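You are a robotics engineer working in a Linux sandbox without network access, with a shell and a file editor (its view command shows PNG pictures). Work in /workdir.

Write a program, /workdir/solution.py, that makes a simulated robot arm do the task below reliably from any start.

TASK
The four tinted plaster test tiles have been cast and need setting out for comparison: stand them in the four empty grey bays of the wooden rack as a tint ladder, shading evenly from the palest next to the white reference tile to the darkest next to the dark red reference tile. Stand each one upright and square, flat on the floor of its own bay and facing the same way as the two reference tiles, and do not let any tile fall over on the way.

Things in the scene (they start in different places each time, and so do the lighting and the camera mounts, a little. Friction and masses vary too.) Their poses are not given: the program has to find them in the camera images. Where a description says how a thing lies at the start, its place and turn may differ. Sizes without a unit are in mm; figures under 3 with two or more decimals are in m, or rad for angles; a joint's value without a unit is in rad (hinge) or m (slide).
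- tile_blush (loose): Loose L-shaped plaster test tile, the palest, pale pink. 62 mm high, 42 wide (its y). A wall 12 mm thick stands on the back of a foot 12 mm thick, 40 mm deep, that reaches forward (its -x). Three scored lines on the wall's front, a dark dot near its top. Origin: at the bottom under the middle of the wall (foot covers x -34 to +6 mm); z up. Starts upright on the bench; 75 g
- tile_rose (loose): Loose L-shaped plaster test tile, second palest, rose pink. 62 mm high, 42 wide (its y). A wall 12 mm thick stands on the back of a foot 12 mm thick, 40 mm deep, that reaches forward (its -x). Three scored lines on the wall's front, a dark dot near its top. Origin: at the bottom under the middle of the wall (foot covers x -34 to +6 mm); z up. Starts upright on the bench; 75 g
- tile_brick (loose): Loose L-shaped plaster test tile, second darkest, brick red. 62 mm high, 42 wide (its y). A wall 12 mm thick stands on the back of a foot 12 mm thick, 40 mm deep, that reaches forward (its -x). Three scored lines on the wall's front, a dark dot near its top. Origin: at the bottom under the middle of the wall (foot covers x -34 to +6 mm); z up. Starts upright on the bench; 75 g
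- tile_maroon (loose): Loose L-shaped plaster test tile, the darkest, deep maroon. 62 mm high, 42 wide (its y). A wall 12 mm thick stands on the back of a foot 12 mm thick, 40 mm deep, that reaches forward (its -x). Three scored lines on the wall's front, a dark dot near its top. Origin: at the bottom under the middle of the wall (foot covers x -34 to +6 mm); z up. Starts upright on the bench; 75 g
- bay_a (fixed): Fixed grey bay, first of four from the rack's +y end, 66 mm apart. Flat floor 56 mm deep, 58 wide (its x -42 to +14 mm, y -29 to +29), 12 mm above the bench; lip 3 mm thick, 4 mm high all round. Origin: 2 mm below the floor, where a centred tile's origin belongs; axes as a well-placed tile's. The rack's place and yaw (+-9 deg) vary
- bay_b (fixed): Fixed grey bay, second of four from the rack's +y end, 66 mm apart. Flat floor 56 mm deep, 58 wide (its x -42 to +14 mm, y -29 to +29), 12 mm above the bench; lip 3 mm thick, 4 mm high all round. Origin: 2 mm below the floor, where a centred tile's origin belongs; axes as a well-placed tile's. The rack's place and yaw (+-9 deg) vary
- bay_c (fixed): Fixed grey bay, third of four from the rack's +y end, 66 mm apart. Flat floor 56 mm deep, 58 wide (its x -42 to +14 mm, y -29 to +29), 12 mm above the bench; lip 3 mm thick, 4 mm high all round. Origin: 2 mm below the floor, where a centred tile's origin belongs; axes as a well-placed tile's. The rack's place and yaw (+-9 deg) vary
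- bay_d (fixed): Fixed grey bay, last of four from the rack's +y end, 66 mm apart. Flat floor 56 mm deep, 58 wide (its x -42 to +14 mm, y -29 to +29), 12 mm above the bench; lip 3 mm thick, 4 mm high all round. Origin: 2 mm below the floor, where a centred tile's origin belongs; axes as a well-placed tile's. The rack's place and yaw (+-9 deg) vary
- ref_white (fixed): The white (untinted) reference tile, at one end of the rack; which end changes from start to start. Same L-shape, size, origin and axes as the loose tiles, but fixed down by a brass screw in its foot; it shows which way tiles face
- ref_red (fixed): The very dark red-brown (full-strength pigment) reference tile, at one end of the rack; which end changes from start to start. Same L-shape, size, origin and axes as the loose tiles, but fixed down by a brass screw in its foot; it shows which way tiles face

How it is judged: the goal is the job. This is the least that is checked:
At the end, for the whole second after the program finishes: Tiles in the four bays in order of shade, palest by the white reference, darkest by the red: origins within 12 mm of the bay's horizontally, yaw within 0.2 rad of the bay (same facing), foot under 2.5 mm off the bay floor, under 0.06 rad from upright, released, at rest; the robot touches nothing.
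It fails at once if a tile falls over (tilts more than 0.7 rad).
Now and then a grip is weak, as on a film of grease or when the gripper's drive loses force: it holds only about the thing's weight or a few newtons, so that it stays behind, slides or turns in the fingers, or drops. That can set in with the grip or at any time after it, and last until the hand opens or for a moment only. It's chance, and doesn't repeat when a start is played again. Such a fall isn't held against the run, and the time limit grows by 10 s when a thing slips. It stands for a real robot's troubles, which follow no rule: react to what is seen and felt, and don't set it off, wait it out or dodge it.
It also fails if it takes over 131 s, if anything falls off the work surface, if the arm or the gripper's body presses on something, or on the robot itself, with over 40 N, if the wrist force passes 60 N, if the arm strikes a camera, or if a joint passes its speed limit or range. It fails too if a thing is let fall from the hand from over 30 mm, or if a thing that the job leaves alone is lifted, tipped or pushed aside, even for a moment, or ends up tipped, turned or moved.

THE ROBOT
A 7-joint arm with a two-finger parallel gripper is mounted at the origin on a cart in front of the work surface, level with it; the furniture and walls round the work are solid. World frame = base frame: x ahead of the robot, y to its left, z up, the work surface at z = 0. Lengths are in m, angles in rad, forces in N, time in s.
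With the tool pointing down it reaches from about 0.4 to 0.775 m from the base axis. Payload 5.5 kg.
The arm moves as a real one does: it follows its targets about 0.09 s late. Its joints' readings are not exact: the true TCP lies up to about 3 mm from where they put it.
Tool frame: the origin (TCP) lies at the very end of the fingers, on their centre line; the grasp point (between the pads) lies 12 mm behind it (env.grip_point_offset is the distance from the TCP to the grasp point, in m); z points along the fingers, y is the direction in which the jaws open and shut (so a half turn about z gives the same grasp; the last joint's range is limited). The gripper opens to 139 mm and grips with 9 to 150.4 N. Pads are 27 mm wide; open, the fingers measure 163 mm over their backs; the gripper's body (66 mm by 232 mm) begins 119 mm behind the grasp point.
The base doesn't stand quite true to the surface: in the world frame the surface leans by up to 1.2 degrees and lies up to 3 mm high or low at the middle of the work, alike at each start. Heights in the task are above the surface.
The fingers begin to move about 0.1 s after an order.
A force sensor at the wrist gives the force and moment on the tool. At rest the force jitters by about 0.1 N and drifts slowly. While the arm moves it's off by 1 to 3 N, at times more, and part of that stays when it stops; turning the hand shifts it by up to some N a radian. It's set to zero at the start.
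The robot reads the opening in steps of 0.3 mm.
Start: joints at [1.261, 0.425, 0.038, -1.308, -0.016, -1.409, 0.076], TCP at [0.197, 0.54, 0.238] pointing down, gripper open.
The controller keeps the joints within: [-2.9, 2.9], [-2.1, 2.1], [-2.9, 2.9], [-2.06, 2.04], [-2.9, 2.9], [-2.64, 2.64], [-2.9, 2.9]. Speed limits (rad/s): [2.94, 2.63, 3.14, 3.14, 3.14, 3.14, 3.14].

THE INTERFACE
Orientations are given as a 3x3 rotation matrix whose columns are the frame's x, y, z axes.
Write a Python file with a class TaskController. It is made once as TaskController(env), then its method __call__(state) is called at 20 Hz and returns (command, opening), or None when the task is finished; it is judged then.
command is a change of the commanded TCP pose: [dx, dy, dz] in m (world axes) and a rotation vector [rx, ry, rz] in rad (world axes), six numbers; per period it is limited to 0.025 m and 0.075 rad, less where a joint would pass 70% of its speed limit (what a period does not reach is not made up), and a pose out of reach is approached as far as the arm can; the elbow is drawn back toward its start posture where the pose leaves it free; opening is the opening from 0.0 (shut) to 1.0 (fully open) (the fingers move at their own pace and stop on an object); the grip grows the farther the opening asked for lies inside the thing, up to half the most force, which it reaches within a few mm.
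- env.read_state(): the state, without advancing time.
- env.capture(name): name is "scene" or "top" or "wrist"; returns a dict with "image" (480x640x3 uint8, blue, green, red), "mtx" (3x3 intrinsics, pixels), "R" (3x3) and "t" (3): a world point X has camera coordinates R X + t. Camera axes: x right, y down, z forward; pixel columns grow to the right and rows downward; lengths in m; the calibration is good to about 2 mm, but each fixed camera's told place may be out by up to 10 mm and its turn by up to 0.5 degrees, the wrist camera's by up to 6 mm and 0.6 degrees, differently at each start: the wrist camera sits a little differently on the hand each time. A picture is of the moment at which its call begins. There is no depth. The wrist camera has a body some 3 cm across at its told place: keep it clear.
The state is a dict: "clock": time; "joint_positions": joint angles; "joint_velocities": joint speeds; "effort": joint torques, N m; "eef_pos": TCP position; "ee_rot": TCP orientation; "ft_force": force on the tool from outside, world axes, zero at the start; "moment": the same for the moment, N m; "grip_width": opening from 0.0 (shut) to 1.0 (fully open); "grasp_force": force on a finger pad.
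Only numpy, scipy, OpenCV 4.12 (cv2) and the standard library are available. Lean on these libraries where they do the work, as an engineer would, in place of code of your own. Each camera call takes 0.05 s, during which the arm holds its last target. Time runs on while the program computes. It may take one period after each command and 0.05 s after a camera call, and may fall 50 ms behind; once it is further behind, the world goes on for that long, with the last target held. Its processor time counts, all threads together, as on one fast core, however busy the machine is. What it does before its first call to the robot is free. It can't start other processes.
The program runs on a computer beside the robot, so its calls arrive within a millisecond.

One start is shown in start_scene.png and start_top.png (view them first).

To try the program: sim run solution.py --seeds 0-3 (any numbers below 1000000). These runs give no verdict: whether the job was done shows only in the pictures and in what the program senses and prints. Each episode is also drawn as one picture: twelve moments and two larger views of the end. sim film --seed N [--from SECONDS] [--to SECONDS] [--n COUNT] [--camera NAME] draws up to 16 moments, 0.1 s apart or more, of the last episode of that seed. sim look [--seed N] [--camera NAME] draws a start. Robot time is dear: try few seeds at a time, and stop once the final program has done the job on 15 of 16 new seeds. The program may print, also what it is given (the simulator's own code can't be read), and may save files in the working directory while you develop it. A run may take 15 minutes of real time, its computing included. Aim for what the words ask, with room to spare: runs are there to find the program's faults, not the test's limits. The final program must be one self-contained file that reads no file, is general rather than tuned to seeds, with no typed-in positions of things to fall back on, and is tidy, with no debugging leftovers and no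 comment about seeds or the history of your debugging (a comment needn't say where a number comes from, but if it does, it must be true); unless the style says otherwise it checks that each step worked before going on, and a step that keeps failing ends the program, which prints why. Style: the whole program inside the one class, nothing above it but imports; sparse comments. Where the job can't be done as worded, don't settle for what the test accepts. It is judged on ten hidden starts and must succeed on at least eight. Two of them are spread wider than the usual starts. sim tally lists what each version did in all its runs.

View /workdir/start_scene.png

View /workdir/start_top.png

```bash
cd /workdir; ls -la; sim --help; sim run --help; sim look --help; sim film --help; nproc
```

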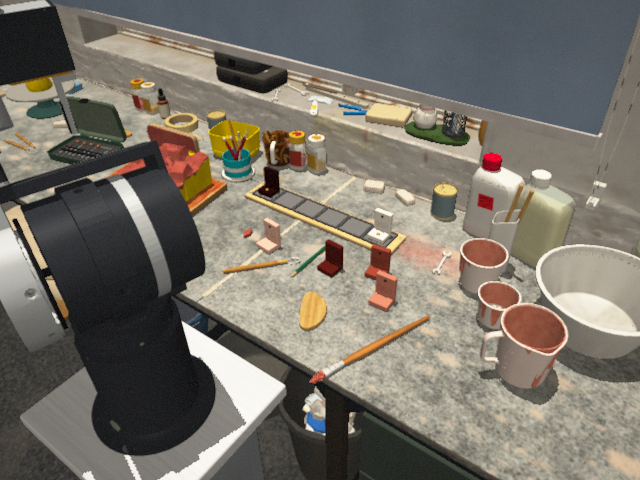

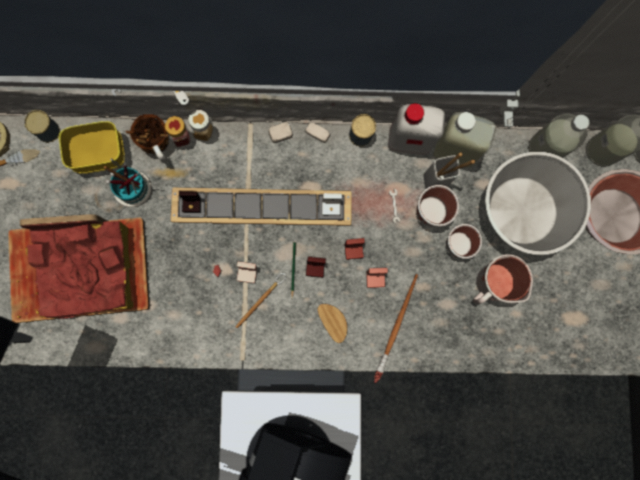

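```text
total 944
drwxr-xr-x  3 agent agent   4096 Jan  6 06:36 .
drwxr-xr-x 23 root  root    4096 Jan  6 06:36 ..
drwxr-xr-x  2 agent agent   4096 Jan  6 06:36 pics
-rw-r--r--  1 agent agent 541494 Jan  1  1970 start_scene.png
-rw-r--r--  1 agent agent 408751 Jan  1  1970 start_top.png
usage: sim [-h] {run,look,film,tally} ...

positional arguments:
  {run,look,film,tally}

options:
  -h, --help            show this help message and exit
usage: sim run [-h] [--seeds SEEDS] [--film] program

positional arguments:
  program

options:
  -h, --help     show this help message and exit
  --seeds SEEDS
  --film
usage: sim look [-h] [--seed SEED] [--camera CAMERA]

options:
  -h, --help       show this help message and exit
  --seed SEED
  --camera CAMERA
usage: sim film [-h] [--seed SEED] [--from START] [--to STOP] [--n N]
                [--camera CAMERA]

options:
  -h, --help       show this help message and exit
  --seed SEED
  --from START
  --to STOP
  --n N
  --camera CAMERA
4
```

```bash
cd /workdir; for s in 0 1 2 3 4 5; do sim look --seed $s --camera top; done; sim look --seed 0 --camera wrist; sim look --seed 1; ls pics; python3 -c "import cv2,scipy,numpy;print(cv2.__version__,scipy.__version__,numpy.__version__)"; python3 -c "import matplotlib"
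```

```text
picture: /workdir/pics/look_1.png
picture: /workdir/pics/look_2.png
picture: /workdir/pics/look_3.png
picture: /workdir/pics/look_4.png
picture: /workdir/pics/look_5.png
picture: /workdir/pics/look_6.png
picture: /workdir/pics/look_7.png
picture: /workdir/pics/look_8.png
look_1.png
look_2.png
look_3.png
look_4.png
look_5.png
look_6.png
look_7.png
look_8.png
4.12.0 1.16.1 2.3.5
Traceback (most recent call last):
  File "<string>", line 1, in <module>
    import matplotlib
ModuleNotFoundError: No module named 'matplotlib'
```

```bash
cd /workdir; python3 -c "
import cv2,numpy as np
im=[cv2.imread(f'pics/look_{i}.png') for i in range(1,9)]
print([i.shape for i in im])
cv2.imwrite('m.png',np.vstack([np.hstack(im[i:i+2]) for i in (0,2,4)]))"
```

View /workdir/m.png

View /workdir/pics/look_7.png

View /workdir/pics/look_8.png

```text
[(480, 640, 3), (480, 640, 3), (480, 640, 3), (480, 640, 3), (480, 640, 3), (480, 640, 3), (480, 640, 3), (480, 640, 3)]
```

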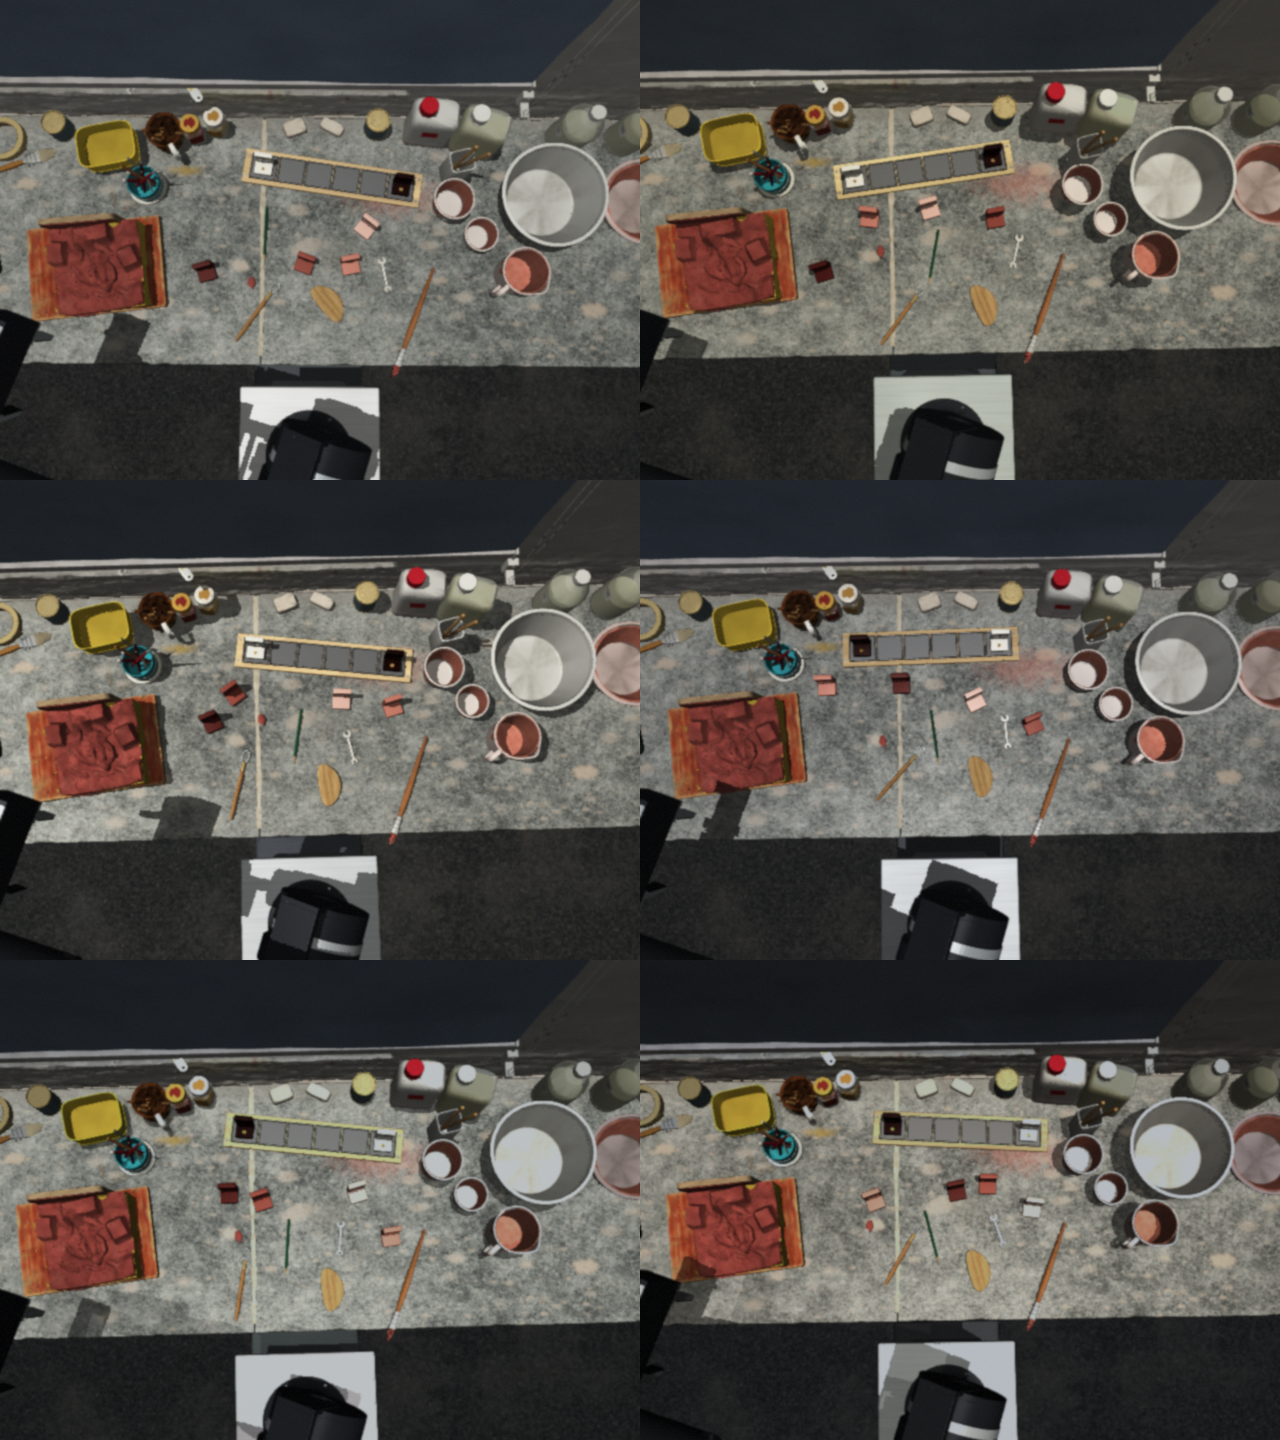

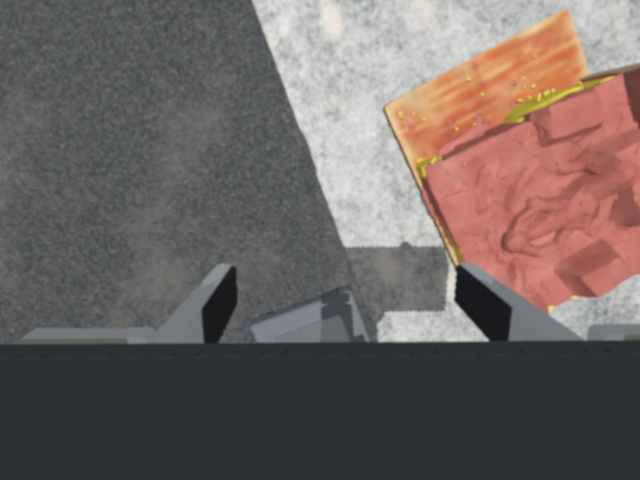

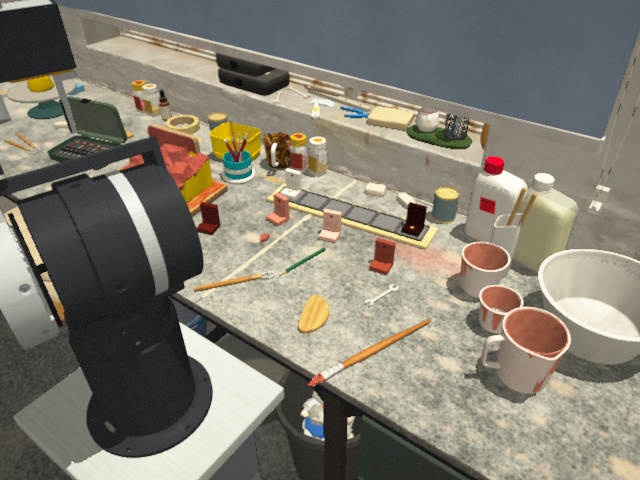

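```bash
cd /workdir; mkdir -p data; cat > probe.py <<'E'
import numpy as np, pickle, time, os
from scipy.spatial.transform import Rotation as Rot
class TaskController:
    def __init__(s, env):
        s.env=env; s.g=s.run(); s.log=[]
    def __call__(s, st):
        s.st=st
        return next(s.g, None)
    def cap(s,n):
        c=s.env.capture(n); c['name']=n; c['st']=s.env.read_state(); s.log.append(c); return c
    def move(s,p,R,o):
        p0,R0=s.p.copy(),s.R
        rv=(R*R0.inv()).as_rotvec()
        n=int(max(np.linalg.norm(p-p0)/0.012,np.linalg.norm(rv)/0.04,6))+1
        for i in range(1,n+1):
            u=i/n; u=u*u*(3-2*u)
            pn=p0+u*(np.array(p)-p0); Rn=Rot.from_rotvec(rv*u)*R0
            yield np.r_[pn-s.p,(Rn*s.R.inv()).as_rotvec()],o
            s.p,s.R=pn,Rn
        for i in range(10): yield np.zeros(6),o
        print(round(s.st['clock'],2),s.st['eef_pos']-p,(Rot.from_matrix(s.st['ee_rot'])*R.inv()).as_rotvec(),s.st['joint_positions'].round(2),s.st['ft_force'].round(1),s.st['grip_width'])
    def run(s):
        np.set_printoptions(precision=4,suppress=True,linewidth=200)
        st=s.st; print(st, s.env.grip_point_offset)
        s.p=np.array(st['eef_pos']); s.R=Rot.from_matrix(st['ee_rot'])
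        for n in ('top','scene','wrist'):
            c=s.cap(n); print(n,c['mtx'],c['R'],-c['R'].T@c['t'])
        print('cam in tool',st['ee_rot'].T@(-c['R'].T@c['t']-s.p), st['ee_rot'].T@c['R'].T)
        yield np.zeros(6),1.0
        pickle.dump(s.log,open('data/p0.pkl','wb'))
E
sim run probe.py --seeds 0
```

```text
seed 0: ran (1.5 s)
  peaks (forces smoothed over 0.04 s; joint_speed as a share of its limit): {'wrist_N': 0.06, 'joint_speed': 0.0}
  printed:
    {'clock': 0.0, 'joint_positions': array([ 1.2606,  0.4254,  0.0377, -1.309 , -0.0155, -1.4088,  0.0764]), 'joint_velocities': array([-0.0007, -0.0003, -0.0005,  0.0001,  0.0003,  0.0002,  0.0002]), 'effort': array([ -0.5999, -62.1413,  -3.4509,  25.753 ,  -1.9391,  -0.0452,   0.0067]), 'eef_pos': array([0.1968, 0.5398, 0.2379]), 'ee_rot': array([[ 0.3427,  0.9395, -0.0006],
           [ 0.9395, -0.3427, -0.0012],
           [-0.0013, -0.0001, -1.    ]]), 'ft_force': array([0., 0., 0.]), 'moment': array([-0.0015, -0.0009, -0.0022]), 'grasp_force': 0.0, 'grip_width': 1.0001441961067052} 0.0115
    top [[625.7743   0.     306.0355]
     [  0.     625.7743 240.7786]
     [  0.       0.       1.    ]] [[-0.0002 -1.     -0.0084]
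     [-0.9921  0.0013 -0.1254]
     [ 0.1254  0.0083 -0.9921]] [ 0.3078 -0.0024  1.4749]
    scene [[523.7763   0.     324.8045]
     [  0.     523.7763 234.8986]
     [  0.       0.       1.    ]] [[ 0.5768 -0.8157 -0.0432]
     [-0.5133 -0.3208 -0.796 ]
     [ 0.6354  0.4813 -0.6038]] [-0.2643 -0.5717  0.7294]
    wrist [[394.5168   0.     318.2186]
     [  0.     394.5168 237.683 ]
     [  0.       0.       1.    ]] [[ 0.9395 -0.3425 -0.0003]
     [-0.333  -0.9137  0.233 ]
     [-0.0801 -0.2188 -0.9725]] [0.2108 0.6243 0.4793]
    cam in tool [ 0.0838 -0.0158 -0.2416] [[ 0.0002 -0.9728 -0.2317]
     [ 1.      0.0002 -0.0001]
     [ 0.0002 -0.2317  0.9728]]
seed 0 drawn, picture: /workdir/pics/film_1_0.png
1 run
```

```bash
cd /workdir; python3 - <<'E'
s=open('probe.py').read()
s=s[:s.index("    def run(s):")]+'''    def run(s):
        np.set_printoptions(precision=4,suppress=True,linewidth=200)
        st=s.st
        s.p=np.array(st['eef_pos']); s.R=Rot.from_matrix(st['ee_rot'])
        for n in ('top','scene','wrist'): c=s.cap(n)
        D=lambda a: Rot.from_euler('z',a)*Rot.from_euler('x',np.pi)
        for p,a,o in [((.45,.25,.25),.6,1),((.52,0,.22),0,1),((.60,-.1,.14),0,.4),((.60,.1,.14),0,0),((.60,.1,.14),1.57,.3),((.6,-.1,.14),1.57,.3),((.6,-.1,.14),0,.3),((.6,0,.14),-1.57,.3)]:
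            yield from s.move(np.array(p),D(a),o)
            s.cap('wrist')
        s.cap('scene'); s.cap('top')
        pickle.dump(s.log,open('data/p_%d.pkl'%(int(abs(s.log[0]['t'][0])*1e7)),'wb'))
'''
open('probe.py','w').write(s)
E
sim run probe.py --seeds 0; sim run probe.py --seeds 4; ls -lt data
```

```text
seed 0: ran (17.05 s)
  peaks (forces smoothed over 0.04 s; joint_speed as a share of its limit): {'wrist_N': 3.67, 'joint_speed': 0.39}
  printed:
    2.3 [-0.      0.0009  0.0007] [ 0.0008 -0.0011  0.0011] [ 0.71  0.34 -0.18 -1.41  0.06 -1.39 -0.07] [ 2.2 -1.  -0.2] 1.0001441961067052
    3.95 [0.0003 0.0012 0.0009] [ 0.0001 -0.0018  0.0013] [ 0.25  0.39 -0.25 -1.44  0.1  -1.32 -0.01] [ 3.7 -3.9 -0.2] 1.0001441961067052
    5.15 [0.0008 0.0015 0.0019] [-0.0002 -0.0034  0.0021] [-0.03  0.59 -0.13 -1.32  0.08 -1.23 -0.16] [ 3.3 -4.1 -0.3] 0.4007930785868782
    6.55 [ 0.0004 -0.0004 -0.    ] [-0.0004 -0.0006 -0.0013] [ 0.25  0.57 -0.04 -1.35  0.02 -1.22  0.21] [ 3.7 -4.  -0. ] 0.003677000720980534
    9.1 [0.0001 0.0003 0.0006] [0.0011 0.0001 0.0002] [ 0.1   0.52  0.2  -1.42 -0.1  -1.21 -1.26] [-2.   0.1 -0. ] 0.29967555875991353
    10.5 [0.0006 0.0011 0.0011] [ 0.0012 -0.0012  0.0012] [-0.17  0.54  0.1  -1.39 -0.05 -1.22 -1.63] [-1.7  0.2  0.2] 0.29967555875991353
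    13.05 [0.0001 0.0003 0.0007] [ 0.     -0.001  -0.0002] [-0.02  0.6  -0.14 -1.32  0.08 -1.23 -0.16] [ 4.  -4.1  0.1] 0.29967555875991353
    15.6 [0.0002 0.0002 0.0007] [-0.0012  0.0002 -0.0003] [ 0.2   0.61 -0.24 -1.32  0.14 -1.23  1.53] [ -0.2 -10.1   0. ] 0.29967555875991353
seed 0 drawn, picture: /workdir/pics/film_2_0.png
1 run
seed 4: ran (17.1 s, 0.05 s of it while the program computed)
  peaks (forces smoothed over 0.04 s; joint_speed as a share of its limit): {'wrist_N': 3.69, 'joint_speed': 0.39}
  printed:
    2.3 [-0.      0.0009  0.0007] [ 0.0008 -0.0011  0.0011] [ 0.71  0.34 -0.18 -1.41  0.06 -1.39 -0.07] [-0.6  1.6 -0. ] 1.0001441961067052
    3.95 [0.0003 0.0012 0.0009] [ 0.0001 -0.0018  0.0013] [ 0.25  0.39 -0.25 -1.44  0.1  -1.32 -0.01] [-0.   3.  -0.1] 1.0001441961067052
    5.15 [0.0008 0.0015 0.0019] [-0.0002 -0.0034  0.0021] [-0.03  0.59 -0.13 -1.32  0.08 -1.23 -0.16] [ 0.   3.4 -0.1] 0.4007930785868782
    6.55 [ 0.0004 -0.0004 -0.    ] [-0.0004 -0.0006 -0.0013] [ 0.25  0.57 -0.04 -1.35  0.02 -1.22  0.21] [0.2 2.6 0. ] 0.003677000720980534
    9.1 [0.0001 0.0003 0.0006] [0.0011 0.0001 0.0002] [ 0.1   0.52  0.2  -1.42 -0.1  -1.21 -1.26] [ 0.8 -0.6  0.2] 0.29967555875991353
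    10.5 [0.0006 0.0011 0.0011] [ 0.0012 -0.0012  0.0012] [-0.17  0.54  0.1  -1.39 -0.05 -1.22 -1.63] [ 0.4 -0.8  0.2] 0.29967555875991353
    13.05 [0.0001 0.0003 0.0007] [ 0.     -0.001  -0.0002] [-0.02  0.6  -0.14 -1.32  0.08 -1.23 -0.16] [-0.   2.8  0.3] 0.29967555875991353
    15.6 [0.0002 0.0002 0.0007] [-0.0012  0.0002 -0.0003] [ 0.2   0.61 -0.24 -1.32  0.14 -1.23  1.53] [3.4 3.4 0.3] 0.29967555875991353
seed 4 drawn, picture: /workdir/pics/film_3_4.png
1 run
total 26128
-rw-r--r-- 1 agent agent 11992835 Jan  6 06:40 p_64960.pkl
-rw-r--r-- 1 agent agent 11992835 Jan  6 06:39 p_100176.pkl
-rw-r--r-- 1 agent agent  2767805 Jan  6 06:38 p0.pkl
```

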